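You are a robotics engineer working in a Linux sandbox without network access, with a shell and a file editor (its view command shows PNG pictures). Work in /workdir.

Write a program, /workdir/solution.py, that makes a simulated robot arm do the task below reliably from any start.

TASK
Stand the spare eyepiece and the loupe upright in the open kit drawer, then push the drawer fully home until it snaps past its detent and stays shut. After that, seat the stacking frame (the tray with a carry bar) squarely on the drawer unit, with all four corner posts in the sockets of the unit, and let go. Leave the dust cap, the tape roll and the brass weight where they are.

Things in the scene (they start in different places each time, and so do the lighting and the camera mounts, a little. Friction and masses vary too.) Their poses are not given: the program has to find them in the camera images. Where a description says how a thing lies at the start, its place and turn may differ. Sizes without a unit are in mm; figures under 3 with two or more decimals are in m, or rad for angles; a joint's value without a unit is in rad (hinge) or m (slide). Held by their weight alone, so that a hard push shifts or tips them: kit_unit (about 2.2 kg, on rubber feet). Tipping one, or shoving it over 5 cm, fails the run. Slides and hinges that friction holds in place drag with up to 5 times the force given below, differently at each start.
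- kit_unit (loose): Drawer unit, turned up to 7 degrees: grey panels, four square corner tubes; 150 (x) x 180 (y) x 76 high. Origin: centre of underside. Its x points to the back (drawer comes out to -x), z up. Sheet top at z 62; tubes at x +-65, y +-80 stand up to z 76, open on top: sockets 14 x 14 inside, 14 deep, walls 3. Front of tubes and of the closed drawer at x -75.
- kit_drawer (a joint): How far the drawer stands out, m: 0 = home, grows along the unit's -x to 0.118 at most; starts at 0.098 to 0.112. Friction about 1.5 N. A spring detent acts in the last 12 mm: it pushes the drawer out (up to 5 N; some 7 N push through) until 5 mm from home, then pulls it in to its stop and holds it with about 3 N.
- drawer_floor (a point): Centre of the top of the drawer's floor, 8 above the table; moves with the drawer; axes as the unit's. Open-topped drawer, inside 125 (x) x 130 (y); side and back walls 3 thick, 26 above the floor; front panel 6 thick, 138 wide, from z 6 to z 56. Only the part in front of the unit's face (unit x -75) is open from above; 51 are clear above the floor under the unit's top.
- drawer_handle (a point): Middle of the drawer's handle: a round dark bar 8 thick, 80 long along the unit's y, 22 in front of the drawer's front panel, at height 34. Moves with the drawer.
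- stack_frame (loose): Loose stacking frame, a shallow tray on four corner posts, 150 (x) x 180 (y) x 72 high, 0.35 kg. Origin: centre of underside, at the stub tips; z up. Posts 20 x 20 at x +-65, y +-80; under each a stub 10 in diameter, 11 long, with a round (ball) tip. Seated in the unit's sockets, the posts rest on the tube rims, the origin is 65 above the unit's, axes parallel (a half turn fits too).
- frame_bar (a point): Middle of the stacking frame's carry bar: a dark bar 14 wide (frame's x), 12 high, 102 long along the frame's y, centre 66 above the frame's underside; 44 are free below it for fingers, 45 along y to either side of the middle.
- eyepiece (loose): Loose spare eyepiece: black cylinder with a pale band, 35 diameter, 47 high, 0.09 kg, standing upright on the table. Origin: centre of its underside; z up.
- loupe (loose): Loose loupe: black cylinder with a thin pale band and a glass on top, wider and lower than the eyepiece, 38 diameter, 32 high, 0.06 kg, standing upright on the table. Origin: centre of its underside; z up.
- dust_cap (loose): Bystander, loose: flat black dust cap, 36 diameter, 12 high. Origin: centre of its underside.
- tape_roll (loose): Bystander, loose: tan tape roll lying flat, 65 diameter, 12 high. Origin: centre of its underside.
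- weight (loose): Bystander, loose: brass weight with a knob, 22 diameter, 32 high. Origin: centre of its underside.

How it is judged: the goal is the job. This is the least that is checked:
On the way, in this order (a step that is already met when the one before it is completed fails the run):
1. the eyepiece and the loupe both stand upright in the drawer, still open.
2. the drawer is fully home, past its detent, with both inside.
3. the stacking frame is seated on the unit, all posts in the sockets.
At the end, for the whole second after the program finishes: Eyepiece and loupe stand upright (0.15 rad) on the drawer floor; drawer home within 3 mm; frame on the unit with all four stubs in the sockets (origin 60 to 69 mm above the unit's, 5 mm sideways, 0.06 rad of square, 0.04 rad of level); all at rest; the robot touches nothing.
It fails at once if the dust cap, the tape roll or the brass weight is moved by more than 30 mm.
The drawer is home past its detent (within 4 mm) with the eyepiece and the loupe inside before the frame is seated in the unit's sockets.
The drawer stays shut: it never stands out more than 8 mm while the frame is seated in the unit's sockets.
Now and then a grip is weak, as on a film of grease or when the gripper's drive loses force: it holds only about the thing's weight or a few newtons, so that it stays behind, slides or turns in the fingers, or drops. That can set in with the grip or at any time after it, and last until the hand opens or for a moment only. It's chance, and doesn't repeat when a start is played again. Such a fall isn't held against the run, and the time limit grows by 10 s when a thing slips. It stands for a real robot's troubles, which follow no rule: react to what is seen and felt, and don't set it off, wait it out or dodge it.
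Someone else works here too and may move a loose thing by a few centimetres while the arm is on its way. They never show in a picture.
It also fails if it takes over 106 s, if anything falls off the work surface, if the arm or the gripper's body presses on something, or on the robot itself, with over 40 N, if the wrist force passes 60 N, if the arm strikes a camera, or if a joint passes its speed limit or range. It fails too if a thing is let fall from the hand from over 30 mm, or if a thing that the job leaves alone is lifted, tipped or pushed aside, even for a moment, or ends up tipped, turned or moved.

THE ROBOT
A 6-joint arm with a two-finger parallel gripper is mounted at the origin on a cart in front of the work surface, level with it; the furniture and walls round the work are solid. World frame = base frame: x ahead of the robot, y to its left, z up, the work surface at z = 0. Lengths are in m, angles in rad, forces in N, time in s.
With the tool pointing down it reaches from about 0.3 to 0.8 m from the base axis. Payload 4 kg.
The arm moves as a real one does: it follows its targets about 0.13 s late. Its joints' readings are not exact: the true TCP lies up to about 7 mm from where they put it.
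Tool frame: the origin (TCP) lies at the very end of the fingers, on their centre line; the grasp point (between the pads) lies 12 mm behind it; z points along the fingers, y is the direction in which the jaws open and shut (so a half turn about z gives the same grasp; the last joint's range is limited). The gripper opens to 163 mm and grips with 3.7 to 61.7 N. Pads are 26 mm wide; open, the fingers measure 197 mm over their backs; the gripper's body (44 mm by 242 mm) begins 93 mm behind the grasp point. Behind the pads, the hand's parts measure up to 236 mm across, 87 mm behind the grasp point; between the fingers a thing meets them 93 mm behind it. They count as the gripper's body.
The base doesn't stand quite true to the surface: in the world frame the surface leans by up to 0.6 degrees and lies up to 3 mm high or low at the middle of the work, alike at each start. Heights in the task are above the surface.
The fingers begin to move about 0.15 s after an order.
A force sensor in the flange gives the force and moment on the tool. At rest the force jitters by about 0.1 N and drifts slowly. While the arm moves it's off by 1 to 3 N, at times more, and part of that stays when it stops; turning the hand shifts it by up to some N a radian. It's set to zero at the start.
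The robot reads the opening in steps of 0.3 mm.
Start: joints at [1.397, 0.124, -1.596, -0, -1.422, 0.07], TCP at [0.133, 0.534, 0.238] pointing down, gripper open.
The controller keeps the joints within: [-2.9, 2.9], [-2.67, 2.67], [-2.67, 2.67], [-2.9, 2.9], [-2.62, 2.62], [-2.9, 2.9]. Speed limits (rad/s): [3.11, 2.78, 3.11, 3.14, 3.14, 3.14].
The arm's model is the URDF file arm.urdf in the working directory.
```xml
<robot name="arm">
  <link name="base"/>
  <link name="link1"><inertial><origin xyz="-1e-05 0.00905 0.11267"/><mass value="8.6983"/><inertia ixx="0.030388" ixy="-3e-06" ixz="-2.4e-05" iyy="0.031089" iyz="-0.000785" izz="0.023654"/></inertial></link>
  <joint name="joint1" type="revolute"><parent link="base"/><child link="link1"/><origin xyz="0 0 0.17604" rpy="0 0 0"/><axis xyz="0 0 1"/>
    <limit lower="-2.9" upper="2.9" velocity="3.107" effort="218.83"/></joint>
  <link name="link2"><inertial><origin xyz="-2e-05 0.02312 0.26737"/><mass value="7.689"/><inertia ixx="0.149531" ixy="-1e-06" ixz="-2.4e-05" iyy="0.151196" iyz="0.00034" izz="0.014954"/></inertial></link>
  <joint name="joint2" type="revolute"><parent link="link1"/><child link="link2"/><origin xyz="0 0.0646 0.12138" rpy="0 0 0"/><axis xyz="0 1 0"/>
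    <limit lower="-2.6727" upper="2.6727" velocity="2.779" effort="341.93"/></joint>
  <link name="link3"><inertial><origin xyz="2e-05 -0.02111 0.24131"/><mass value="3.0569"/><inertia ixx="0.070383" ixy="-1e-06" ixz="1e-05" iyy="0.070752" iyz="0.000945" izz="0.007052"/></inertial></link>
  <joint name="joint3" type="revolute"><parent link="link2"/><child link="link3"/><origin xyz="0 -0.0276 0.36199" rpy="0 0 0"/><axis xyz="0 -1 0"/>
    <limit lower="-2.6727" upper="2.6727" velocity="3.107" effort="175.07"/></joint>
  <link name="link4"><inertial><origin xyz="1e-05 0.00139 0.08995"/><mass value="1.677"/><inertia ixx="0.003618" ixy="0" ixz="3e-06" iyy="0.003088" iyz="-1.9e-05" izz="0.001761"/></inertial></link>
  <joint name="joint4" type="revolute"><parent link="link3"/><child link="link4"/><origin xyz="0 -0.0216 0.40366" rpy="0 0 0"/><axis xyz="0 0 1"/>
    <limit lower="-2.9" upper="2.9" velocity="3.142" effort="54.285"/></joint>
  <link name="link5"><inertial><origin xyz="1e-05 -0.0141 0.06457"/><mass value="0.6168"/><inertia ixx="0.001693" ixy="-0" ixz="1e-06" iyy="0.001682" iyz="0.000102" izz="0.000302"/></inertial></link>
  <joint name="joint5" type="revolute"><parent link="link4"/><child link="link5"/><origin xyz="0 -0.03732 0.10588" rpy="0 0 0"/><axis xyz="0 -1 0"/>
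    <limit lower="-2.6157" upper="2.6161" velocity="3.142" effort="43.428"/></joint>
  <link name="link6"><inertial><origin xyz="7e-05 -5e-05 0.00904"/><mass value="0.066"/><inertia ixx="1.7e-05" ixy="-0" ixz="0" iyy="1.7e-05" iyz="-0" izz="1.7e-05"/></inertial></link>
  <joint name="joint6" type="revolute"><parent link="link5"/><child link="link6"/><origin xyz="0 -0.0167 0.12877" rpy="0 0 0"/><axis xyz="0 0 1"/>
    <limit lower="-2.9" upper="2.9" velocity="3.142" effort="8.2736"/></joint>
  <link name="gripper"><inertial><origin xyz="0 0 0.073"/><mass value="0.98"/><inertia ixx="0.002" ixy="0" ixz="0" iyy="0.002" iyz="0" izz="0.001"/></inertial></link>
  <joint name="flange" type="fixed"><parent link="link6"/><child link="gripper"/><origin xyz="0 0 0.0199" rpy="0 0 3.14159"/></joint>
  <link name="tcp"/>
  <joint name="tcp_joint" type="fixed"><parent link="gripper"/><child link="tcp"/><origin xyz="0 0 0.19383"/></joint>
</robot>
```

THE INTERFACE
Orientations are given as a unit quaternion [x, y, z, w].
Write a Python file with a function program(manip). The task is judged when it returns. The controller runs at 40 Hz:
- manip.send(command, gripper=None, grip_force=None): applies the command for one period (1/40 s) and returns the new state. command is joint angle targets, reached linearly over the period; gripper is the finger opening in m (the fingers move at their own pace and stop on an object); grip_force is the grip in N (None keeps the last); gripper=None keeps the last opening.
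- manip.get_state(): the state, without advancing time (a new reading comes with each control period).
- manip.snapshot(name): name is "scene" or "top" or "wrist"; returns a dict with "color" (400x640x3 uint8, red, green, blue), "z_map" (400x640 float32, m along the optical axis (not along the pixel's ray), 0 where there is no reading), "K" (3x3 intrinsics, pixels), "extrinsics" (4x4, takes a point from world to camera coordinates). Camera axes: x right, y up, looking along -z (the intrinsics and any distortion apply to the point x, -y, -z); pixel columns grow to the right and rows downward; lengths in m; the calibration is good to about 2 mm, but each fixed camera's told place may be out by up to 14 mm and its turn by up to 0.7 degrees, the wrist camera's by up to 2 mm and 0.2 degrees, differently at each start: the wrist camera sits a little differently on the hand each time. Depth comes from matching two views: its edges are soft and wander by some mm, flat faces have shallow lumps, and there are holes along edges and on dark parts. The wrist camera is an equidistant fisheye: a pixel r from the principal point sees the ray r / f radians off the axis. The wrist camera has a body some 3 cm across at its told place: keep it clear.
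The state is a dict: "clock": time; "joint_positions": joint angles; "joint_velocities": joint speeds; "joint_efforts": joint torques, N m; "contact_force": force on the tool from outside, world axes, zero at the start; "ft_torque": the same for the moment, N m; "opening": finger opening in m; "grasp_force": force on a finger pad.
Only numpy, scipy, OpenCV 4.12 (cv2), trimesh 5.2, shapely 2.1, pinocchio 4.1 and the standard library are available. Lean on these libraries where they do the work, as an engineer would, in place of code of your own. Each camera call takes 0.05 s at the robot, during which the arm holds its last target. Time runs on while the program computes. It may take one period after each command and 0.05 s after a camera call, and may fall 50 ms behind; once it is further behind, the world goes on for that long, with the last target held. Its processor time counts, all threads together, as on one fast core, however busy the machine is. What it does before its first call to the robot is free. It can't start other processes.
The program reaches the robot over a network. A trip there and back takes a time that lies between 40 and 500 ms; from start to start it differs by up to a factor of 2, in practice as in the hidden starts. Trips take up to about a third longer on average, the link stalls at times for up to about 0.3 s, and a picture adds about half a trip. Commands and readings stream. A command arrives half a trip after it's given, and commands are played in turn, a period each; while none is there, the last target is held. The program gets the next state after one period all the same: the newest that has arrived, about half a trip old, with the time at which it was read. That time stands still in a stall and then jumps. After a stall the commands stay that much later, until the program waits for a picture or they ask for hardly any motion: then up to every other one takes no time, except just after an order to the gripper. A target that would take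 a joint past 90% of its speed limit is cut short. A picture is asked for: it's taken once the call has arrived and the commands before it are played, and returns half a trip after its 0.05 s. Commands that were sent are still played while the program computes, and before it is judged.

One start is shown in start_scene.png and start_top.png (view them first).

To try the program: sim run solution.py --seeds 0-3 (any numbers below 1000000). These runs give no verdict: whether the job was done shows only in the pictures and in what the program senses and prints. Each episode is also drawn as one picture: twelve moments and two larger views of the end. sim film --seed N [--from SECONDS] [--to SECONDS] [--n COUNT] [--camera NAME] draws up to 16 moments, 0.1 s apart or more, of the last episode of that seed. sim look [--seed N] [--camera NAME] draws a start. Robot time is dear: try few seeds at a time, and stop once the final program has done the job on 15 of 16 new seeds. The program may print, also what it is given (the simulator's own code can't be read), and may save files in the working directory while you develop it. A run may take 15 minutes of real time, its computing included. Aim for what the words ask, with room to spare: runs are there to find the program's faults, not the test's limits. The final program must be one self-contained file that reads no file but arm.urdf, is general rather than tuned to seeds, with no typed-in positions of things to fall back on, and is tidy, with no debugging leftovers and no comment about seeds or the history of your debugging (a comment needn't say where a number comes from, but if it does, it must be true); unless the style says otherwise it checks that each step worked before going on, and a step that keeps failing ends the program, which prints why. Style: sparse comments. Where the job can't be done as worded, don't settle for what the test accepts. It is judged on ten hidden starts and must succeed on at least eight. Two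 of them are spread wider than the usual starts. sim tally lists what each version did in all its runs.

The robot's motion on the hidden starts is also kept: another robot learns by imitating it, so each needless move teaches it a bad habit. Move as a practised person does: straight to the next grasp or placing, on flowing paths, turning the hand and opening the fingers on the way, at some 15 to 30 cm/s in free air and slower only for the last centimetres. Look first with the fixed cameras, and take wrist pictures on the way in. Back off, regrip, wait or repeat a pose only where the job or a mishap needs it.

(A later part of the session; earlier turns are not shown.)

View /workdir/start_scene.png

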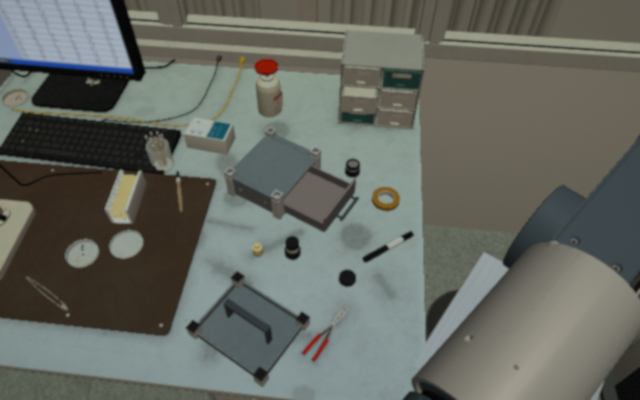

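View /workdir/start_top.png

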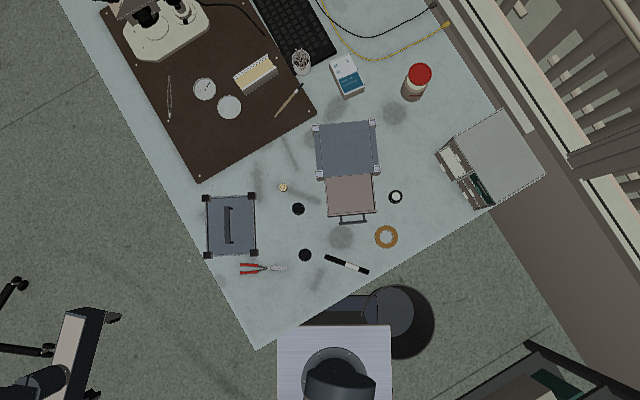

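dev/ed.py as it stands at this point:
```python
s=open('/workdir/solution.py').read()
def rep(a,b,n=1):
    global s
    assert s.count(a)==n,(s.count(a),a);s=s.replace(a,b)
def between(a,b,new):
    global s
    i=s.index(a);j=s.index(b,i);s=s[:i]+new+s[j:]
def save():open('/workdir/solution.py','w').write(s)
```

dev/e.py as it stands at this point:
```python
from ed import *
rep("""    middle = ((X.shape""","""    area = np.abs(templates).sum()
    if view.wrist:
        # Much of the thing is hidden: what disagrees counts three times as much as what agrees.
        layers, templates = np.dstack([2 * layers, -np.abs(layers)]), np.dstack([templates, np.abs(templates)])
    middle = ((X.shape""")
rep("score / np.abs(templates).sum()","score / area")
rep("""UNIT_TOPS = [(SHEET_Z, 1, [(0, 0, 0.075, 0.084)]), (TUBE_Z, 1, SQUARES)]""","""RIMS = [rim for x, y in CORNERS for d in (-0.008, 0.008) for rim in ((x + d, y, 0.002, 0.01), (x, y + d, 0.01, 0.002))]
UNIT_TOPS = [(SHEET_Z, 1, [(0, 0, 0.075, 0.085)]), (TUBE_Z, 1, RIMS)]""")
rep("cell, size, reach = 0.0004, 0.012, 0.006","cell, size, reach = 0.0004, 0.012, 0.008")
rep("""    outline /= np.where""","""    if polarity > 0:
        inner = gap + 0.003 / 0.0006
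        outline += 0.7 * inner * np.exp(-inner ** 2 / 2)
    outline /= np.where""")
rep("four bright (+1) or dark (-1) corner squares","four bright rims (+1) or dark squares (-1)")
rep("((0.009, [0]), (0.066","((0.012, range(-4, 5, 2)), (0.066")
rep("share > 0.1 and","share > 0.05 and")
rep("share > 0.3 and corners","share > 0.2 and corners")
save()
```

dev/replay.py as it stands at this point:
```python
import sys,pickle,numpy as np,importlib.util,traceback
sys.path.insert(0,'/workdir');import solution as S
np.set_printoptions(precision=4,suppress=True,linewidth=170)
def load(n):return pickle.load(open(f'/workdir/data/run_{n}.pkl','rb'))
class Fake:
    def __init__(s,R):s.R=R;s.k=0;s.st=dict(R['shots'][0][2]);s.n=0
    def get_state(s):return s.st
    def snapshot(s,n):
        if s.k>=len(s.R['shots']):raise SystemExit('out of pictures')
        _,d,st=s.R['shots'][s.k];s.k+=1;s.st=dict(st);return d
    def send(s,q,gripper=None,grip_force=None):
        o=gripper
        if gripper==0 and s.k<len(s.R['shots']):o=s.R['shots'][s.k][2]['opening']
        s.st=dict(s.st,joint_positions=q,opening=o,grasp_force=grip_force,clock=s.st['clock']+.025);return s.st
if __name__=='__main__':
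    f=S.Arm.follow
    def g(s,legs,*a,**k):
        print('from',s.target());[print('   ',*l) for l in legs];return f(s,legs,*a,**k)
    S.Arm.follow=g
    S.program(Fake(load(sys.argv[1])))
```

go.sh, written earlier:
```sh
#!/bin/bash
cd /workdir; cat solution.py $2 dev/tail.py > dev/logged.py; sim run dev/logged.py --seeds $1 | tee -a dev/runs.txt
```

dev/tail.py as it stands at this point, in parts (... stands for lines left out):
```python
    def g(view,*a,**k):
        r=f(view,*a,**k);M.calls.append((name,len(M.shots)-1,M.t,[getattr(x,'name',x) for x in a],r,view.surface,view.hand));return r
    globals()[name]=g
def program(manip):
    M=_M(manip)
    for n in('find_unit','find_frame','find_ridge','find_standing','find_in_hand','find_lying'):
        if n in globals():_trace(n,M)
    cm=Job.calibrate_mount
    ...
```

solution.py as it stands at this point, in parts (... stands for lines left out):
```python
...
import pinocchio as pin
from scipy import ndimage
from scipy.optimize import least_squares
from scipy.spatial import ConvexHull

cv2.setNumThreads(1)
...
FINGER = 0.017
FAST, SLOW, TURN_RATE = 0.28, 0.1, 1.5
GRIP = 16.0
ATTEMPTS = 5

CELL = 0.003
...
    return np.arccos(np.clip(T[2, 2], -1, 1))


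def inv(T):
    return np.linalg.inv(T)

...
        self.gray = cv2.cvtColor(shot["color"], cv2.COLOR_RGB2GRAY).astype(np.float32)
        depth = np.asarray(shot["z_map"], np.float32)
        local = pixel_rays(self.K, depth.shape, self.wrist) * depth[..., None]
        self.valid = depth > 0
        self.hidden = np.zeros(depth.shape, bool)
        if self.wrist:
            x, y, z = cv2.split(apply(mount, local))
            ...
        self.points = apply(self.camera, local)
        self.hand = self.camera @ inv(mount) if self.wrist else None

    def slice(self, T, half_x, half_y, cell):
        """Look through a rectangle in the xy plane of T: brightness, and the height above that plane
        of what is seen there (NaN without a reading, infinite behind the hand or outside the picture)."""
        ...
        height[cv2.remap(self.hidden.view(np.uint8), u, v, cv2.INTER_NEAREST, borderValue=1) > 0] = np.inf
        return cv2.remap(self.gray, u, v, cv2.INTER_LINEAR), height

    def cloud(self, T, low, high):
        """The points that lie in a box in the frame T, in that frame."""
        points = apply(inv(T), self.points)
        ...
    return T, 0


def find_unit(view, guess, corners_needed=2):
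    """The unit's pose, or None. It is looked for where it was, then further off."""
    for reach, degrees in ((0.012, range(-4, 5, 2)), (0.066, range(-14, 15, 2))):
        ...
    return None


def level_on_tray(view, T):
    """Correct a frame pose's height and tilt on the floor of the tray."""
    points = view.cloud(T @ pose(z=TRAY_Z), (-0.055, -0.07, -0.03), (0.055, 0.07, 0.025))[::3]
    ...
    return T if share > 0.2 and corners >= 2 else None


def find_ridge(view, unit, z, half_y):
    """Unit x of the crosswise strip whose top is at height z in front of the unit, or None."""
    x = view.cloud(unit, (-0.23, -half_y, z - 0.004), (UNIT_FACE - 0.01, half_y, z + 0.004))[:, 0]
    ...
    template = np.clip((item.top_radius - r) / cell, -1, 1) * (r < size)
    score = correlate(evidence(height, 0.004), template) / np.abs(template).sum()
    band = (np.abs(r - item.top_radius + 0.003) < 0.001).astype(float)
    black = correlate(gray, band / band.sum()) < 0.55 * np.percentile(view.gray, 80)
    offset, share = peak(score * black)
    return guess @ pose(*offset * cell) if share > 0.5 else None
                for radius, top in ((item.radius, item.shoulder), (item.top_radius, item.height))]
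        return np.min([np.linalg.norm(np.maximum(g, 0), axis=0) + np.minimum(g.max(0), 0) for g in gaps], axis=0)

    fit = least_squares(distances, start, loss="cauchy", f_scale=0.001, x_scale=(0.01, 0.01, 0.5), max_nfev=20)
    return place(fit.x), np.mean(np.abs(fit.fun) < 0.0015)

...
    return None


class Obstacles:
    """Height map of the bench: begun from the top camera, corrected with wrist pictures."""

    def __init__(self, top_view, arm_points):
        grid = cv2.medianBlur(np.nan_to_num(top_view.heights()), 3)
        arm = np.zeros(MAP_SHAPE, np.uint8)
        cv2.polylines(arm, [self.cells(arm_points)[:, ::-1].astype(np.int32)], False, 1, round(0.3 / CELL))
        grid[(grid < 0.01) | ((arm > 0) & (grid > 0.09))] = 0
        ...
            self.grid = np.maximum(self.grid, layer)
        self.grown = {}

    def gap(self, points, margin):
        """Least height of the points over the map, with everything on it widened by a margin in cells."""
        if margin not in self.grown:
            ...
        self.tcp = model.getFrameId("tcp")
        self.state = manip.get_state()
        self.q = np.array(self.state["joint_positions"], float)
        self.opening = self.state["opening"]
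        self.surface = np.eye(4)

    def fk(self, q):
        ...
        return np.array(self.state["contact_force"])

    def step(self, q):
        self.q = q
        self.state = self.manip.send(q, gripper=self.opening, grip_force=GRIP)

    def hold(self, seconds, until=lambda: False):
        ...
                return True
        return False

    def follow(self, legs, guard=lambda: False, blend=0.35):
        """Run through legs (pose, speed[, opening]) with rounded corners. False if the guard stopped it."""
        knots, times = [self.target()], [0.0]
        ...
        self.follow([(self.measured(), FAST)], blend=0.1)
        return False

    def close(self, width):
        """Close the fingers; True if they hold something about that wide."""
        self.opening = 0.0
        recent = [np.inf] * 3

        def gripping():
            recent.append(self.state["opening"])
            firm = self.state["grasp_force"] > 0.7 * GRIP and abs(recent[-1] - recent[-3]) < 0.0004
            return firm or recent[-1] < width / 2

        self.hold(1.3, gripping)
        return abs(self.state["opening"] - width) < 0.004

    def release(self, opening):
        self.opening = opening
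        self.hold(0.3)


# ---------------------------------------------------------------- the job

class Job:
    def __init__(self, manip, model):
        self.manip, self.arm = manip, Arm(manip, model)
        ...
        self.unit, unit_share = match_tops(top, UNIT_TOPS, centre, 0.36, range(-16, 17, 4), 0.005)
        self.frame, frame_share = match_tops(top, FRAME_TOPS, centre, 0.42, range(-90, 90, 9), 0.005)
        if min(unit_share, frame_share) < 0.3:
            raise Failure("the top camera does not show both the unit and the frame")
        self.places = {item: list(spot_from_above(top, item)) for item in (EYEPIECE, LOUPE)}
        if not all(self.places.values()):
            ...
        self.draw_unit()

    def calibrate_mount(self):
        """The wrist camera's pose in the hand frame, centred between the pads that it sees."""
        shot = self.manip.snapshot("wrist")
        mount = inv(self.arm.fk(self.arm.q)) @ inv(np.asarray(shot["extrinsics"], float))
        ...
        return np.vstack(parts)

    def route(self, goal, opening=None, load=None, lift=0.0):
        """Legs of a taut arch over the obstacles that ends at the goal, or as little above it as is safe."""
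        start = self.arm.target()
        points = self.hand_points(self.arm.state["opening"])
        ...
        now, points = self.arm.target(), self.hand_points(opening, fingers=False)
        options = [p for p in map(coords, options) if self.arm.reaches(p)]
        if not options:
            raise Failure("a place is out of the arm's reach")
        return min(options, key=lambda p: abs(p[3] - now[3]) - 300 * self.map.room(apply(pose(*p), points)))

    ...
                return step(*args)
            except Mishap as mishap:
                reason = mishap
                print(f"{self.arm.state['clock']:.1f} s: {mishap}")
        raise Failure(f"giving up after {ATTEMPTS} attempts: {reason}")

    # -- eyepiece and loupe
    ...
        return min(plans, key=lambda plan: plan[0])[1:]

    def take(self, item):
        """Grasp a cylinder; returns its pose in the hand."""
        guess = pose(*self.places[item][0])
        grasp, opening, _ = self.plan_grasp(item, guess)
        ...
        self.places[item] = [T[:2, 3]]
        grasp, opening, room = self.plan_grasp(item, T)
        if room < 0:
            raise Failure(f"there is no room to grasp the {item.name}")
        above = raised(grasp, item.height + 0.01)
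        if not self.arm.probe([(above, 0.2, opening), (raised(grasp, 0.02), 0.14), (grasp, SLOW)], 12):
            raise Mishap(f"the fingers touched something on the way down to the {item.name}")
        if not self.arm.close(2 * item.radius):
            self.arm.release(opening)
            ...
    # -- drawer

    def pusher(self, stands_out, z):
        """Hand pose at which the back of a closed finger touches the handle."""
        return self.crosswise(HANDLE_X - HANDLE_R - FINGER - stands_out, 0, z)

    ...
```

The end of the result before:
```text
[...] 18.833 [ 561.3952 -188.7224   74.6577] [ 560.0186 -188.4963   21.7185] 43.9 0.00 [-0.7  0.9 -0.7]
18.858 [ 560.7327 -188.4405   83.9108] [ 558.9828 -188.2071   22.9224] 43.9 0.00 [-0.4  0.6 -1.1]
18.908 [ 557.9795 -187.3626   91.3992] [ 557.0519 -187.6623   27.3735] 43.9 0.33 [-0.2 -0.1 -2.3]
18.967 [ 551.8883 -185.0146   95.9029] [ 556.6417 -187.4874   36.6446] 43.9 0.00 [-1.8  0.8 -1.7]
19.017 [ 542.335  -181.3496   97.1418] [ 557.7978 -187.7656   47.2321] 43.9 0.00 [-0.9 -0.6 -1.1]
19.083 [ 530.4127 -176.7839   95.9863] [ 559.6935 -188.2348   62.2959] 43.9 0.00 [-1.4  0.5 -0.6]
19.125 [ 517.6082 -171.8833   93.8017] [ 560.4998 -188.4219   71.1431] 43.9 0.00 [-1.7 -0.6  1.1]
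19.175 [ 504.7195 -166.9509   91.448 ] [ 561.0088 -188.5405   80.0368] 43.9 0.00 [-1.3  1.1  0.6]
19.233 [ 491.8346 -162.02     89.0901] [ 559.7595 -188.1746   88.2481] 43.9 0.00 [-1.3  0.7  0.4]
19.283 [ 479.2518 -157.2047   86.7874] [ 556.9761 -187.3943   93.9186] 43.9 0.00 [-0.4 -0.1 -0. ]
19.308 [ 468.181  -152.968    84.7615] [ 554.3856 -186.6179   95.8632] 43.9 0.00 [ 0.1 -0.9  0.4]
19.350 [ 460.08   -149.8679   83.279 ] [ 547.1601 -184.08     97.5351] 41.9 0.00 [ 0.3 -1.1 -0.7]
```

```bash
cd /workdir; cat > dev/e.py <<'E'
from ed import *
rep("ATTEMPTS = 5","ATTEMPTS = 6\nUPRIGHT, MAX_LEAN = 0.15, 0.87")
between("    def slice(self","    def cloud(self",'''    def sample(self, points):
        """What is seen in the direction of each point of a grid: its brightness, the surface point,
        and masks of where there is no depth and where the hand or the picture's edge is in the way."""
        x, y, z = cv2.split(apply(inv(self.camera), points.astype(np.float32)))
        r = cv2.magnitude(x, y) + 1e-9
        scale = np.arctan2(r, -z) / r if self.wrist else -1 / z
        u = (self.K[0, 2] + self.K[0, 0] * x * scale).astype(np.float32)
        v = (self.K[1, 2] - self.K[1, 1] * y * scale).astype(np.float32)
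        return (cv2.remap(self.gray, u, v, cv2.INTER_LINEAR), cv2.remap(self.points, u, v, cv2.INTER_NEAREST),
                cv2.remap(self.valid.view(np.uint8), u, v, cv2.INTER_NEAREST) == 0,
                cv2.remap(self.hidden.view(np.uint8), u, v, cv2.INTER_NEAREST, borderValue=1) > 0)

    def slice(self, T, half_x, half_y, cell):
        """Look through a rectangle in the xy plane of T: brightness, and the height above that plane
        of what is seen there (NaN without a reading, infinite where hidden)."""
        X, Y = lattice(half_x, half_y, cell)
        gray, points, holes, hidden = self.sample(apply(T, np.dstack([X, Y, 0 * X])))
        height = apply(inv(T), points)[..., 2]
        height[holes], height[hidden] = np.nan, np.inf
        return gray, height

''')
rep("""        self.valid = depth > 0
""","""        self.bright = np.percentile(self.gray[::4, ::4], 80)
        self.valid = depth > 0
""")
rep("0.55 * np.percentile(view.gray, 80)","0.55 * view.bright")
between("def find_unit(","def level_on_tray",'''def find_unit(view, guess):
    """The unit's pose, or None. One tube is enough to confirm it where it was; elsewhere it takes more."""
    T, corners = match_corners(view, guess, TUBE_Z, 0.01, +1)
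    if corners >= 2 or (corners == 1 and distance(T, guess) < 0.003):
        if match_tops(view, UNIT_TOPS, T, 0, [0])[1] > 0.05:
            return T
    T, share = match_tops(view, UNIT_TOPS, guess, 0.066, range(-16, 17, 2))
    T, corners = match_corners(view, T, TUBE_Z, 0.01, +1)
    return T if corners >= 1 and share > (0.1 if corners >= 2 else 0.4) else None


''')
rep("def inv(T)",'''def distance(A, B):
    return np.linalg.norm(A[:2, 3] - B[:2, 3])


def inv(T)''')
rep("def find_ridge(",'''def find_fallen_frame(view, near):
    """The frame's pose, at any turn and leaning, or None: each large plane near by is tried as its tray."""
    points = apply(pose(*near), view.cloud(pose(*near), (-0.25, -0.25, 0.011), (0.25, 0.25, 0.14)))[::15]
    rng = np.random.default_rng(0)
    for _ in range(5):
        if len(points) < 100:
            break
        a, b, c = points[rng.integers(len(points), size=(3, 600))]
        normals = np.cross(b - a, c - a)
        normals /= np.copysign(np.linalg.norm(normals, axis=1) + 1e-12, normals[:, 2])[:, None]
        inliers = (np.abs(points @ normals.T - (a * normals).sum(1)) < 0.002) & (normals[:, 2] > 0.7)
        best = inliers.sum(0).argmax()
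        if not inliers[:, best].any():
            break
        nx, ny, nz = normals[best]
        centre = np.median(points[inliers[:, best]], axis=0)
        centre[2] -= (centre - a[best]) @ normals[best] / nz
        tray = pose(*centre, pitch=np.arctan2(nx, nz), roll=-np.arcsin(ny))
        T = find_frame(view, tray @ pose(z=-TRAY_Z), 0.066, range(-90, 90, 4))
        if T is not None:
            return T
        points = points[~inliers[:, best]]
    return None


def find_ridge(''')
rep("x_scale=(0.01, 0.01, 0.5), max_nfev=20)",'x_scale="jac", max_nfev=20)')
rep("class Obstacles:",'''def agreement(view, item, T):
    """Share of the cylinder's near side that the picture bears out, in depth and in blackness."""
    z, angle = np.meshgrid(np.linspace(0.003, item.height - 0.003, 9), np.linspace(0, 2 * np.pi, 24, endpoint=False))
    outward = np.dstack([np.cos(angle), np.sin(angle), 0 * z])
    radius = np.where(z < item.shoulder, item.radius, item.top_radius)[..., None]
    up = np.array([0, 0, 1.0])
    rims = outward[:, :3] * (item.top_radius - 0.002)
    model = np.hstack([outward * radius + z[..., None] * up, rims, rims + item.height * up])
    normals = np.hstack([outward, 0 * rims - up, 0 * rims + up])
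    sight = inv(T)[:3] @ view.camera[:, 3] - model
    facing = (sight * normals).sum(-1) > 0.3 * np.linalg.norm(sight, axis=-1)
    model = apply(T, model)
    gray, points, holes, hidden = view.sample(model)
    right = (holes | (np.linalg.norm(points - model, axis=-1) < 0.004)) & ~hidden & (gray < 0.4 * view.bright)
    share = right[facing].mean()
    # The loupe's ends differ only in that the glass end shows a pale middle.
    end = item.height * (sight[0, -1, 2] > 0)
    pale = view.sample(apply(T, np.array([[[0, 0, end]]])))[0].item() > 0.4 * view.bright
    return share - 0.1 * (pale != (item.glass and end > 0))


def find_fallen(view, item, near, reach, others):
    """The cylinder's pose, however it lies, or None. Black lumps near by are fitted in turn."""
    black = view.points[view.seen & (view.gray < 0.3 * view.bright)].astype(float)
    black = black[(np.linalg.norm(black[:, :2] - near, axis=1) < reach) & (black[:, 2] > 0.005) & (black[:, 2] < 0.115)]
    for other in others:
        black = black[np.linalg.norm(black[:, :2] - other, axis=1) > 0.021]
    middle = pose(z=-item.height / 2)
    turns = [pose(), pose(pitch=np.pi)] + [pose(yaw=yaw, pitch=np.pi / 2) for yaw in np.arange(8) * np.pi / 4]
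    fits = []
    for _ in range(4):
        high = black[black[:, 2] > 0.018][::5]
        if len(high) < 20:
            break
        seed = high[KDTree(high).query_ball_point(high, 0.02, return_length=True).argmax()]
        lump = np.linalg.norm(black - seed, axis=1) < 0.036
        centre = black[lump].mean(0) - [0, 0, 0.008]
        for turn in turns:
            T, share = fit_cylinder(item, black[lump], lambda p: pose(*p[:3]) @ turn @ pose(pitch=p[3], roll=p[4]) @ middle,
                                    (*centre, 0, 0))
            lowest = T[2, 3] + min(T[2, 2], 0) * item.height - item.radius * np.sin(tilt(T))
            if lowest > -0.005:
                fits.append((agreement(view, item, T) + 0.5 * share, T))
        if any(score > 1.1 for score, _ in fits):
            break
        black = black[~lump]
    score, T = max(fits, key=lambda fit: fit[0], default=(0, None))
    return T if score > 0.85 else None


class Obstacles:''')
rep("import ConvexHull","import ConvexHull, KDTree")
rep("""        arm = np.zeros(MAP_SHAPE""","""        self.bench = grid > -0.02
        arm = np.zeros(MAP_SHAPE""")
rep("""    def gap(self""",'''    def free_places(self, near):
        """Clear places on the bench, nearest first."""
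        clear = ndimage.distance_transform_edt(self.bench & (self.grid < 0.003)) * CELL
        places = MAP_MIN + np.argwhere(clear[::6, ::6] > 0.042) * 6 * CELL
        places = places[np.abs(np.linalg.norm(places, axis=1) - 0.55) < 0.15]
        return places[np.argsort(np.linalg.norm(places - near, axis=1))]

    def gap(self''')
# ---- arm
between("    def follow(self","    def close(self",'''    def follow(self, legs, guard=lambda: False, blend=0.5):
        """Run through legs (pose, speed[, opening]) with rounded corners. False if the guard stopped it."""
        knots, times = [self.target()], [0.0]
        for p, speed, *_ in legs:
            change = p - knots[-1]
            times.append(times[-1] + max(np.linalg.norm(change[:3]) / speed, np.linalg.norm(change[3:]) / TURN_RATE, 1e-3))
            knots.append(p)
        t = np.arange(DT - blend / 2, times[-1] + blend / 2, DT)
        window = np.hanning(round(blend / DT) + 1)
        spread = t[:, None] + np.linspace(-blend / 2, blend / 2, len(window))
        path = np.array([np.interp(spread, times, k) @ window / window.sum() for k in np.transpose(knots)]).T
        for now, p in zip(t, path):
            leg = legs[np.searchsorted(times[1:-1], now)]
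            if len(leg) > 2:
                self.opening = leg[2]
            q = self.ik(p, self.q)
            if q is None:
                raise Failure("the way leads out of the arm's reach")
            self.step(q)
            if guard():
                return False
        return True

    def brake(self):
        for step in np.outer(np.linspace(1, 0, 9)[1:], self.last_step):
            self.step(self.q + step)

    def probe(self, legs, limit, axis=(0, 0, 1), guard=lambda: False):
        """Follow legs unless the force along the axis rises by the limit or the guard fires;
        then return to where that was felt."""
        rest = self.force()
        if self.follow(legs, lambda: (self.force() - rest) @ axis > limit or guard()):
            return True
        self.follow([(self.measured(), 2 * FAST)], blend=0.1)
        return False

    def holds(self, width):
        return self.state["opening"] > 0.6 * width

    def grip_weak(self):
        return self.state["grasp_force"] < 0.4 * GRIP

''')
rep("""        self.q = q
        self.state = self.manip.send""","""        self.q, self.last_step = q, q - self.q
        self.state = self.manip.send""")
rep("""        self.opening = self.state["opening"]
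""","""        self.last_step = np.zeros(6)
        self.opening = self.state["opening"]
""")
between("    def close(self","# ---------------------------------------------------------------- the job",'''    def close(self, width):
        """Close the fingers; True if they hold something about that wide, and firmly."""
        self.opening = 0.0
        recent = [np.inf] * 3

        def settled():
            recent.append(self.state["opening"])
            return not self.holds(width) or (not self.grip_weak() and abs(recent[-1] - recent[-3]) < 0.0004)

        return self.hold(1.5, settled) and -0.0075 < self.state["opening"] - width < 0.005

    def release(self, opening):
        self.opening = opening
        self.hold(0.25)


''')
between("class Job:","def program(",open('dev/job.txt').read())
save()
E
cat > dev/job.txt <<'E'
class Job:
    def __init__(self, manip, model):
        self.manip, self.arm = manip, Arm(manip, model)
        top = View(manip.snapshot("top"))
        self.mount = self.calibrate_mount()
        self.map = Obstacles(top, self.arm.outline())
        self.registered = False
        centre = pose(0.55, 0)
        self.unit, unit_share = match_tops(top, UNIT_TOPS, centre, 0.36, range(-16, 17, 4), 0.005)
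        self.frame, frame_share = match_tops(top, FRAME_TOPS, centre, 0.42, range(-90, 90, 9), 0.005)
        if min(unit_share, frame_share) < 0.3:
            raise Failure("the top camera does not show both the unit and the frame")
        self.stands_out = 0.105
        self.map.draw(self.frame, [(z, rect) for z, _, rects in FRAME_TOPS for rect in rects])
        self.draw_unit()

        self.candidates, self.poses, self.stowed = {}, {}, {}
        for item in (EYEPIECE, LOUPE):
            found = [pose(*xy) for xy in spot_from_above(top, item)]
            found = [T for T in found if all(np.any(np.abs((inv(box) @ T)[:2, 3]) > (0.08, 0.095))
                                             for box in (self.unit, self.frame))]
            if not found:
                raise Failure(f"the top camera does not show the {item.name}")
            self.poses[item], *self.candidates[item] = found

    def calibrate_mount(self):
        """The wrist camera's pose in the hand frame, centred between the pads that it sees."""
        shot = self.manip.snapshot("wrist")
        mount = inv(self.arm.fk(self.arm.q)) @ inv(np.asarray(shot["extrinsics"], float))
        rays = pixel_rays(shot["K"], shot["z_map"].shape, True)
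        x, y, z = apply(mount, (rays * shot["z_map"][..., None]).reshape(-1, 3)).T
        face = (np.abs(x) < 0.006) & (z > 0.015) & (z < 0.05) & (np.abs(np.abs(y) - self.arm.opening / 2) < 0.005)
        sides = [y[face & (y * side > 0)] for side in (1, -1)]
        if min(map(len, sides)) < 50:
            return mount
        return pose(y=-np.mean([np.median(side) for side in sides])) @ mount

    def draw_unit(self):
        front = UNIT_FACE - self.stands_out
        self.map.draw(self.unit, [(z, rect) for z, _, rects in UNIT_TOPS for rect in rects] + [
            (WALL_Z, (front / 2, 0.0665, front / 2, 0.0015)), (WALL_Z, (front / 2, -0.0665, front / 2, 0.0015)),
            (PANEL_Z, (front + PANEL / 2, 0, PANEL / 2, 0.069)),
            (HANDLE_Z + HANDLE_R, (HANDLE_X - self.stands_out, 0, HANDLE_R, 0.04))])

    def look(self, empty_handed=True):
        shot = self.manip.snapshot("wrist")
        self.arm.state = self.manip.get_state()
        view = View(shot, self.arm.surface, self.mount, self.arm.state["opening"])
        self.arm.surface = view.surface
        if empty_handed:
            heights = view.heights()
            if not self.registered:
                shift = pose(*self.map.register(heights))
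                self.unit, self.frame = shift @ self.unit, shift @ self.frame
                self.poses = {item: shift @ T for item, T in self.poses.items()}
                self.registered = True
            self.map.update(heights)
        return view

    def see_unit(self, view):
        unit = find_unit(view, self.unit)
        if unit is not None:
            self.unit = unit
        return unit is not None

    def search(self, name, near, find):
        """Look for a lost thing from higher up, over where it was and then to either side."""
        yaw = self.arm.target()[3]
        for back in (0.05, 0.2, -0.1):
            p = coords(pose(*near, 0.15, yaw) @ pose(x=-back))
            if self.arm.reaches(p):
                self.travel(p)
                found = find(self.look())
                if found is not None:
                    return found
        raise Failure(f"the {name} is nowhere to be seen")

    def retry(self, step, *args):
        for _ in range(ATTEMPTS):
            try:
                return step(*args)
            except Mishap as mishap:
                reason = mishap
                print(f"{self.arm.state['clock']:.1f} s: {mishap}")
        raise Failure(f"giving up after {ATTEMPTS} attempts: {reason}")

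    # -- getting about

    def hand_points(self, opening=None):
        """Points on the hand and wrist; without an opening, the fingers are left out."""
        camera = self.mount[:3, 3]
        parts = [box_points((-0.022, -0.121, 0.099), (0.022, 0.121, 0.15), (4, 21, 2)),
                 box_points(camera - 0.02, camera + 0.02, (4, 4, 2)),
                 box_points((-0.05, -0.05, 0.18), (0.05, 0.05, 0.27), (5, 5, 3)),
                 box_points((-0.1, -0.1, 0.29), (0.1, 0.1, 0.4), (7, 7, 2))]
        if opening is not None:
            finger = box_points((-0.013, opening / 2, 0), (0.013, opening / 2 + FINGER, 0.09), (6, 4, 7))
            parts += [finger, finger * [1, -1, 1]]
        return np.vstack(parts)

    def route(self, goal, opening=None, load=None, start=None):
        """Legs of a taut arch over the obstacles that ends at the goal, or as little above it as is safe."""
        start = self.arm.target() if start is None else start
        parts = [self.hand_points(self.arm.state["opening"])]
        if load is not None:
            parts.append(load)
        if opening is not None:
            parts.append(self.hand_points(opening))
        points, margin = np.vstack(parts), (12 if load is None else 7)
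        s = np.linspace(0, 1, 25)
        line = start + s[:, None] * (goal - start)
        line[:, 2] += [max(0, 0.02 - self.map.gap(apply(pose(*p), points), margin)) for p in line]
        hull = ConvexHull(np.vstack([np.c_[s, line[:, 2]], [[0, -1], [1, -1]]]))
        arch = line[sorted(k for k in hull.vertices if k < len(s))]
        grip = () if opening is None else (opening,)
        lift = [(raised(start, min(0.02, arch[0, 2] - start[2])), SLOW), (arch[0], 0.2)]
        return lift + [(p, FAST, *grip) for p in arch[1:]]

    def travel(self, goal, opening=None):
        self.arm.follow(self.route(goal, opening))

    def carry(self, goal, width, load):
        """False if the load is lost on the way; the place where that was felt is then in lost_at."""
        if self.arm.follow(self.route(goal, load=load), lambda: not self.arm.holds(width)):
            return True
        self.lost_at = self.arm.measured()
        self.arm.brake()
        return False

    def best_turn(self, hand_pose, turns):
        """Of equivalent turns, the one at which hand_pose(turn) is in reach, has room and takes least turning."""
        now, points = self.arm.target(), self.hand_points()
        costs = {turn: abs(coords(hand_pose(turn))[3] - now[3]) - 300 * self.map.room(apply(hand_pose(turn), points))
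                 for turn in turns if self.arm.reaches(coords(hand_pose(turn)))}
        if not costs:
            raise Failure("a place is out of the arm's reach")
        return min(costs, key=costs.get)

    def crosswise(self, x, y, z):
        """Hand pose at a point in the unit's frame, with the jaws along the drawer's travel."""
        turn = self.best_turn(lambda turn: self.unit @ pose(x, y, z, turn), (np.pi / 2, -np.pi / 2))
        return self.unit @ pose(x, y, z, turn)

    # -- eyepiece and loupe

    def clear_of(self, item, T):
        """Take the cylinder off the map."""
        for z in np.linspace(0, item.height, 4):
            self.map.stamp((T @ pose(z=z))[:2, 3], item.radius + (0.009 if tilt(T) < UPRIGHT else 0.005), 0)
        if distance(T, self.unit) < 0.25:
            self.draw_unit()

    def mark(self, item, T):
        for z in (0.012, item.height - 0.012):
            point = (T @ pose(z=z))[:3, 3]
            self.map.stamp(point[:2], item.radius, max(point[2] + item.radius, (T @ pose(z=item.height))[2, 3]))

    def plan_grasp(self, item, T):
        """Hand pose, opening and room for taking a cylinder with room to spare and little turning.
        One that has fallen over is taken with the hand leaning towards its top, ready to stand it up."""
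        now, onward = self.arm.target()[3], coords(self.unit)[3] + np.pi / 2
        centre, axis = (T @ pose(z=item.height / 2))[:3, 3], T[:3, 2]
        yaws = [now, *(onward + np.radians(np.arange(0, 360, 10)))]
        if tilt(T) < UPRIGHT:
            grasps = [pose(*T[:2, 3], T[2, 3] + 0.007, yaw) for yaw in yaws]
        else:
            yaws = yaws[::3] if axis[2] < -0.95 else np.arctan2(axis[1], axis[0]) + np.array([0, np.pi])
            grasps = [pose(*centre, yaw, pitch) @ pose(z=abs(pitch) * 0.007 - 0.01)
                      for yaw in yaws for pitch in np.linspace(-0.78, 0.78, 7)]
        self.clear_of(item, T)
        plans = []
        for spare, penalty in ((0.026, 0), (0.016, 1), (0.009, 4)):
            opening = 2 * item.radius + spare
            points = self.hand_points(opening)
            for G in grasps:
                p, room = coords(G), self.map.room(apply(G, points))
                turning = abs(p[3] - now) + 0.7 * min(abs(p[3] - onward), abs(p[3] - onward + np.pi))
                cost = penalty + turning + ((0.015 - room) / 0.004) ** 2 + 100 * (room < 0) - 20 * G[:3, 2] @ axis
                plans.append((cost, p, opening, room))
        self.mark(item, T)
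        for _, p, opening, room in sorted(plans, key=lambda plan: plan[0]):
            if self.arm.reaches(p):
                return p, opening, room
        raise Failure(f"the {item.name} is out of reach")

    def find_anyhow(self, view, item, near, reach):
        others = [T[:2, 3] for other, T in self.poses.items() if other is not item and T is not None]
        T = find_fallen(view, item, near, reach, others)
        if T is not None and tilt(T) < 0.3:
            T = pose(*T[:2, 3], max(T[2, 3], 0))
            standing = find_standing(view, item, T, 0.01)
            return T if standing is None else standing
        return T

    def locate(self, item):
        """Come over the cylinder and return its pose."""
        for _ in range(ATTEMPTS):
            guess = self.poses[item]
            if guess is None:
                near = self.lost_at[:2]
                guess = self.search(item.name, near, lambda view: self.find_anyhow(view, item, near, 0.3))
            grasp, opening, _ = self.plan_grasp(item, guess)
            self.travel(np.array([*grasp[:2], guess[2, 3] + 0.095, grasp[3], 0, 0]), opening)
            view = self.look()
            self.see_unit(view)
            T = find_standing(view, item, guess, 0.07) if tilt(guess) < UPRIGHT else None
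            if T is None:
                T = self.find_anyhow(view, item, guess[:2, 3], 0.1)
            if T is None and self.candidates[item]:
                self.poses[item] = self.candidates[item].pop(0)
                continue
            self.poses[item], self.lost_at = T, grasp
            if T is not None and (tilt(T) < UPRIGHT or distance(T, guess) < 0.005):
                self.candidates[item] = []
                return T
        raise Failure(f"the {item.name} does not come to rest in sight")

    def take(self, item, T):
        """Grasp a cylinder; returns its pose in the hand."""
        grasp, opening, room = self.plan_grasp(item, T)
        if room < 0:
            raise Failure(f"there is no room to grasp the {item.name}")
        self.clear_of(item, T)
        now, points = self.arm.target(), self.hand_points(opening)
        above = raised(grasp, item.height + 0.012)
        way = np.linspace(now, above, 5)[1:]
        if min(self.map.gap(apply(pose(*p), points), 2) for p in way) < 0.008:
            above[2] = now[2]
        legs = [(above, 0.2, opening), (raised(grasp, 0.025), 0.14), (grasp, SLOW)]
        if not self.arm.probe(legs, 12):
            self.mark(item, T)
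            raise Mishap(f"the fingers touched something on the way down to the {item.name}")
        if not self.arm.close(2 * item.radius):
            self.mark(item, T)
            self.arm.release(opening)
            raise Mishap(f"no firm grip on the {item.name}")
        held = inv(pose(*grasp)) @ T
        return pose(held[0, 3], 0, held[2, 3], pitch=np.arctan2(held[0, 2], held[2, 2]))

    def carry_cylinder(self, item, held, goal):
        """Carry it to the goal and look; returns the view and how it lies in the hand now."""
        r = item.radius
        if self.carry(goal, 2 * r, apply(held, box_points((-r, -r, 0), (r, r, item.height), (5, 5, 2)))):
            view = self.look(empty_handed=False)
            self.lost_at = self.arm.target()
            if self.arm.holds(2 * r):
                seen = find_in_hand(view, item, held)
                return view, held if seen is None else seen
        if distance(pose(*self.lost_at), self.poses[item]) > 0.04:
            self.poses[item] = None
        raise Mishap(f"the {item.name} slipped out of the fingers")

    def put(self, item, held, T, spare):
        """Lower the held cylinder to the pose T and open the fingers."""
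        width, down = 2 * item.radius, coords(T @ inv(held))
        self.poses[item] = T
        above = raised(down, 0.055)
        if np.abs(above - self.arm.target())[:2].max() > 0.008 or tilt(pose(*down)) > 0.1:
            above[2] = max(above[2], self.arm.target()[2])
        legs = [(above, 0.14), (raised(down, 0.012), 0.12), (down, 0.05)]
        if not self.arm.probe(legs, 9, guard=self.arm.grip_weak):
            self.arm.hold(0.3)
            if self.arm.holds(width):
                self.arm.probe([(down, 0.04)], 6, guard=lambda: not self.arm.holds(width))
            if self.arm.holds(width) and self.arm.target()[2] > down[2] + 0.024:
                self.set_aside(item, held)
        self.arm.release(width + spare)

    def set_aside(self, item, held):
        """Put the held cylinder on a clear part of the bench, standing if the hand can lean that far, else lying."""
        lean = np.arctan2(held[0, 2], held[2, 2])
        pitch = 0 if abs(lean) < MAX_LEAN else np.copysign(np.pi / 2, lean)
        now, points = self.arm.target(), self.hand_points(2 * item.radius + 0.02)
        for xy in self.map.free_places(now[:2])[:40]:
            for yaw in now[3] + np.array([0, 0.5, -0.5, 1, -1, 1.6, -1.6, 2.3, -2.3, np.pi]):
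                T = pose(*xy, item.radius if pitch else item.height / 2, yaw, pitch) @ pose(z=-item.height / 2)
                G = T @ inv(held)
                if self.map.room(apply(pose(z=0.004) @ G, points)) > 0.008 and self.arm.reaches(coords(G)):
                    _, held = self.carry_cylinder(item, held, raised(coords(G), 0.04))
                    self.put(item, held, T, 0.02)
                    self.mark(item, T)
                    raise Mishap(f"the {item.name} had to be set down and taken afresh")
        raise Failure(f"there is no clear place to set the {item.name} down")

    def accept(self, item, T):
        """Count the cylinder as stowed if it stands on the drawer's floor and leaves room for the other."""
        x, y, z = (inv(self.unit) @ T)[:3, 3]
        inside = UNIT_FACE - self.stands_out < x < 0 and abs(y) < 0.055 and abs(z - DRAWER_FLOOR_Z) < 0.004
        if inside and tilt(T) < UPRIGHT and (self.stowed or abs(y) > 0.017):
            self.stowed[item] = pose(x, y, DRAWER_FLOOR_Z)
            self.poses[item] = T
            self.mark(item, T)
        return item in self.stowed

    def stow(self, item):
        T = self.locate(item)
        if self.accept(item, T):
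            return
        held = self.take(item, T)
        if tilt(held) > 0.3:
            self.set_aside(item, held)
        side = np.copysign(1, -next(iter(self.stowed.values()))[1, 3] if self.stowed else (inv(self.unit) @ T)[1, 3])

        def slot(z):
            return self.crosswise(UNIT_FACE - (self.stands_out - PANEL) / 2, side * SLOT_Y, z)

        view, held = self.carry_cylinder(item, held, coords(slot(PANEL_Z + 0.02)))
        panel = find_ridge(view, self.unit, PANEL_Z, 0.069) if self.see_unit(view) else None
        if panel is None or tilt(held) > 0.3:
            self.set_aside(item, held)
        self.stands_out = UNIT_FACE + PANEL / 2 - panel
        self.draw_unit()
        spot = slot(DRAWER_FLOOR_Z)
        self.put(item, held, spot, np.clip((self.stands_out - PANEL) / 2 - item.radius - FINGER, 0.008, 0.014))
        T = find_standing(self.look(), item, spot, 0.025)
        if T is None or not self.accept(item, T):
            self.mark(item, spot)
            raise Mishap(f"the {item.name} is not standing in its place in the drawer")

    # -- drawer

    def pusher(self, stands_out, z):
        """Hand pose at which the back of a closed finger touches the handle."""
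        return coords(self.crosswise(HANDLE_X - HANDLE_R - FINGER - stands_out, 0, z))

    def see_drawer(self):
        view = self.look()
        handle = find_ridge(view, self.unit, HANDLE_Z + HANDLE_R, 0.04) if self.see_unit(view) else None
        if handle is None:
            raise Mishap("the drawer is not in sight")
        self.stands_out = HANDLE_X - handle
        return view

    def shut_drawer(self):
        """False if something has to be stowed again first."""
        self.travel(self.pusher(self.stands_out + 0.014, 0.06), 0.0)
        view = self.see_drawer()
        if self.stands_out > 0.085:
            self.stowed = {item: T for item, T in self.stowed.items()
                           if find_standing(view, item, self.unit @ T, 0.025) is not None}
            if len(self.stowed) < 2:
                return False

        z, out = HANDLE_Z - 0.012, self.stands_out
        home, back = self.pusher(0, z), -np.append(self.unit[:3, 0], np.zeros(3))
        before = home + (out + 0.014) * back
        if not self.arm.reaches(before):
            raise Failure("the drawer's handle is out of reach")
        above = np.array([*before[:2], max(self.arm.target()[2] - 0.015, 0.055), *before[3:]])
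        legs = [(above, 0.15), (before, 0.13), (home + (out - 0.003) * back, 0.06),
                (home + min(0.015, out - 0.003) * back, 0.13), (home, 0.035)]
        for _ in range(3):
            self.arm.probe(legs, 28, back[:3])
            self.arm.hold(0.2)
            self.see_drawer()
            if self.stands_out < 0.002:
                return True
            legs = [(self.arm.target() - (self.stands_out + 0.001) * back, 0.03)]
        self.arm.follow([(self.arm.target() + 0.02 * back, SLOW)])
        raise Mishap(f"the drawer still stands out {1000 * self.stands_out:.0f} mm")

    # -- stacking frame

    def bar_grasp(self):
        def grasp(turn):
            return self.frame @ pose(z=BAR_Z - 0.03, yaw=turn)

        return grasp(self.best_turn(grasp, (np.pi / 2, -np.pi / 2)))

    def locate_frame(self, opening):
        """Come over the frame and find it."""
        for _ in range(ATTEMPTS):
            if self.frame is None:
                near = self.lost_at[:2]
                self.frame = self.search("frame", near, lambda view: find_fallen_frame(view, near))
            self.lost_at, start = coords(self.bar_grasp() @ pose(z=0.065)), self.arm.target()
            if start[2] < HANDLE_Z:
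                start = start + [*-0.008 * self.unit[:2, 0], 0.008, 0, 0, 0]
            self.arm.follow([(start, SLOW)] + self.route(self.lost_at, opening, start=start))
            self.frame = find_frame(self.look(), self.frame, 0.066, range(-30, 31, 3))
            if self.frame is not None:
                return
        raise Failure("the frame cannot be made out")

    def seated(self):
        x, y, z, yaw, *_ = coords(inv(self.unit) @ self.frame)
        return np.hypot(x, y) < 0.0045 and abs(z - SEATED_Z) < 0.0025 and abs(np.sin(yaw)) < 0.05 and tilt(self.frame) < 0.025

    def stack_frame(self):
        opening = BAR_WIDTH + 0.036
        self.locate_frame(opening)
        if self.seated():
            return
        grasp = self.bar_grasp()
        if not self.arm.probe([(coords(grasp @ pose(z=0.045)), 0.15), (coords(grasp), SLOW)], 12):
            raise Mishap("the fingers touched something on the way down to the frame's bar")
        if not self.arm.close(BAR_WIDTH):
            self.arm.release(opening)
            raise Mishap("no firm grip on the frame's bar")
        held = inv(grasp) @ self.frame
        turn = self.best_turn(lambda turn: self.unit @ pose(z=SEATED_Z, yaw=turn) @ inv(held), (0, np.pi))

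        def seat(x=0.0, z=0.0):
            return coords(self.unit @ pose(x, 0, SEATED_Z + z, turn) @ inv(held))

        # Held short of the unit, the frame leaves the far sockets in sight.
        for short in (0.075, 0.09, 0.08, 0.11):
            load = apply(held, box_points((-0.075, -0.09, 0), (0.075, 0.09, 0), (11, 13, 1)))
            if not self.carry(seat(-short, 0.03), BAR_WIDTH, load):
                break
            view = self.look(empty_handed=False)
            self.lost_at = self.arm.target()
            if not self.arm.holds(BAR_WIDTH):
                break
            frame = find_frame(view, level_on_tray(view, view.hand @ held), 0.03, [0])
            if frame is None or not self.see_unit(view):
                continue
            held = inv(view.hand) @ frame
            legs = [(seat(-short, 0.03), SLOW), (seat(z=0.028), 0.14), (seat(z=0.015), 0.05), (seat(), 0.03)]
            arrived = self.arm.probe(legs, 12, guard=lambda: not self.arm.holds(BAR_WIDTH))
            self.lost_at = self.arm.target()
            if not self.arm.holds(BAR_WIDTH):
                break
            if arrived or self.arm.target()[2] < seat(z=0.005)[2]:
                self.arm.release(opening)
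                self.frame = find_frame(self.look(), pose(*self.arm.target()) @ held, 0.021, range(-6, 7, 3))
                if self.frame is None or not self.seated():
                    raise Mishap("the frame is not seated in the sockets")
                return
            print(f"{self.arm.state['clock']:.1f} s: the frame's stubs missed the sockets")
        else:
            raise Failure("the frame cannot be brought over the sockets")
        if distance(pose(*self.lost_at), self.frame) > 0.04:
            self.frame = None
        raise Mishap("the frame slipped out of the fingers")

    def run(self):
        for _ in range(3):
            for item in sorted(self.poses, key=lambda item: -self.poses[item][1, 3]):
                if item not in self.stowed:
                    self.retry(self.stow, item)
            if self.retry(self.shut_drawer):
                break
        else:
            raise Failure("the eyepiece and the loupe do not stay standing in the drawer")
        self.retry(self.stack_frame)
        self.arm.follow([(raised(self.arm.target(), 0.07), 0.18)])


E
python3 dev/e.py; sed -i "s/'find_lying'/'find_fallen','find_fallen_frame'/" dev/tail.py
cat >> dev/rep.py <<'E'
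C=np.array([A.fk(q)[:3,3] for q,_,_ in L]);C=np.array([np.interp(np.arange(0,len(C)-1,.1),np.arange(len(C)),c) for c in C.T]).T
dev=np.array([np.linalg.norm(C[max(0,10*i-400):10*i+1]-P[i],axis=1).min() for i in range(len(P))])*1000
print('path dev when z<.05: max %.1f; overall %.1f'%(dev[P[:,2]<.05].max(),dev.max()))
E
python3 dev/replay.py bebfd4a | tail -5; dev/go.sh 0; python3 dev/rep.py $(grep LOG dev/runs.txt | tail -1 | awk '{print $2}')
```

```text
    [ 0.4502 -0.1468  0.0627  1.4507 -0.      0.    ] 0.15
    [ 0.4502 -0.1468  0.022   1.4507 -0.      0.    ] 0.13
    [ 0.467  -0.1488  0.022   1.4507 -0.      0.    ] 0.06
    [ 0.5577 -0.1597  0.022   1.4507 -0.      0.    ] 0.13
    [ 0.5726 -0.1615  0.022   1.4507 -0.      0.    ] 0.035
seed 0: ran (34.17 s, 0.49 s of it while the program computed)
  peaks (forces smoothed over 0.04 s; joint_speed as a share of its limit): {'wrist_N': 9.22, 'joint_speed': 0.41}
  printed:
    Done: eyepiece and loupe stowed, drawer shut, frame seated.
    LOG 7f6474
seed 0 drawn, picture: /workdir/pics/film_22_0.png
1 run
mount [ 0.0686 -0.0168  0.1739]
2 4.2 find_unit  None
2 4.2 find_standing loupe [ 0.5897  0.0271  0.     -0.     -0.      0.    ]
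3 7.7 find_in_hand loupe [-0.0014  0.     -0.0086  0.     -0.0133 -0.    ]
3 7.7 find_unit  [ 0.6901 -0.1757  0.     -0.1184  0.      0.    ]
3 7.7 find_ridge  -0.18032757937908173
4 9.4 find_standing loupe [ 0.5691 -0.1306  0.008   1.4524 -0.      0.    ]
5 11.5 find_unit  [ 0.6894 -0.1768  0.     -0.1211  0.      0.    ]
5 11.5 find_standing eyepiece [ 0.4535 -0.3069  0.     -0.     -0.      0.    ]
6 15.0 find_in_hand eyepiece [-0.0012  0.     -0.0074  0.      0.0053  0.    ]
6 15.0 find_unit  [ 0.6896 -0.176   0.     -0.1201  0.      0.    ]
6 15.0 find_ridge  -0.17997440695762634
7 16.8 find_standing eyepiece [ 0.5624 -0.1876  0.008   1.4507 -0.      0.    ]
8 18.6 find_unit  [ 0.6898 -0.1757  0.     -0.1201  0.      0.    ]
8 18.6 find_ridge  -0.20630283653736115
8 18.6 find_standing loupe [ 0.5672 -0.1315  0.008  -0.1201  0.      0.    ]
8 18.6 find_standing eyepiece [ 0.5605 -0.1877  0.008  -0.1201  0.      0.    ]
9 21.4 find_unit  [ 0.6899 -0.1756  0.     -0.1202  0.      0.    ]
9 21.4 find_ridge  -0.09589358046650887
10 24.4 find_frame  [ 0.4929  0.1996 -0.0001  1.4637 -0.0011 -0.0012]
11 29.1 find_frame  [ 0.6158 -0.1639  0.101  -0.1069 -0.0083  0.0023]
11 29.1 find_unit  [ 0.6895 -0.1758  0.     -0.12    0.      0.    ]
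12 31.7 find_frame  [ 0.6898 -0.1759  0.0653 -0.1199 -0.     -0.0004]
path dev when z<.05: max 4.6; overall 6.1
out of pictures
```

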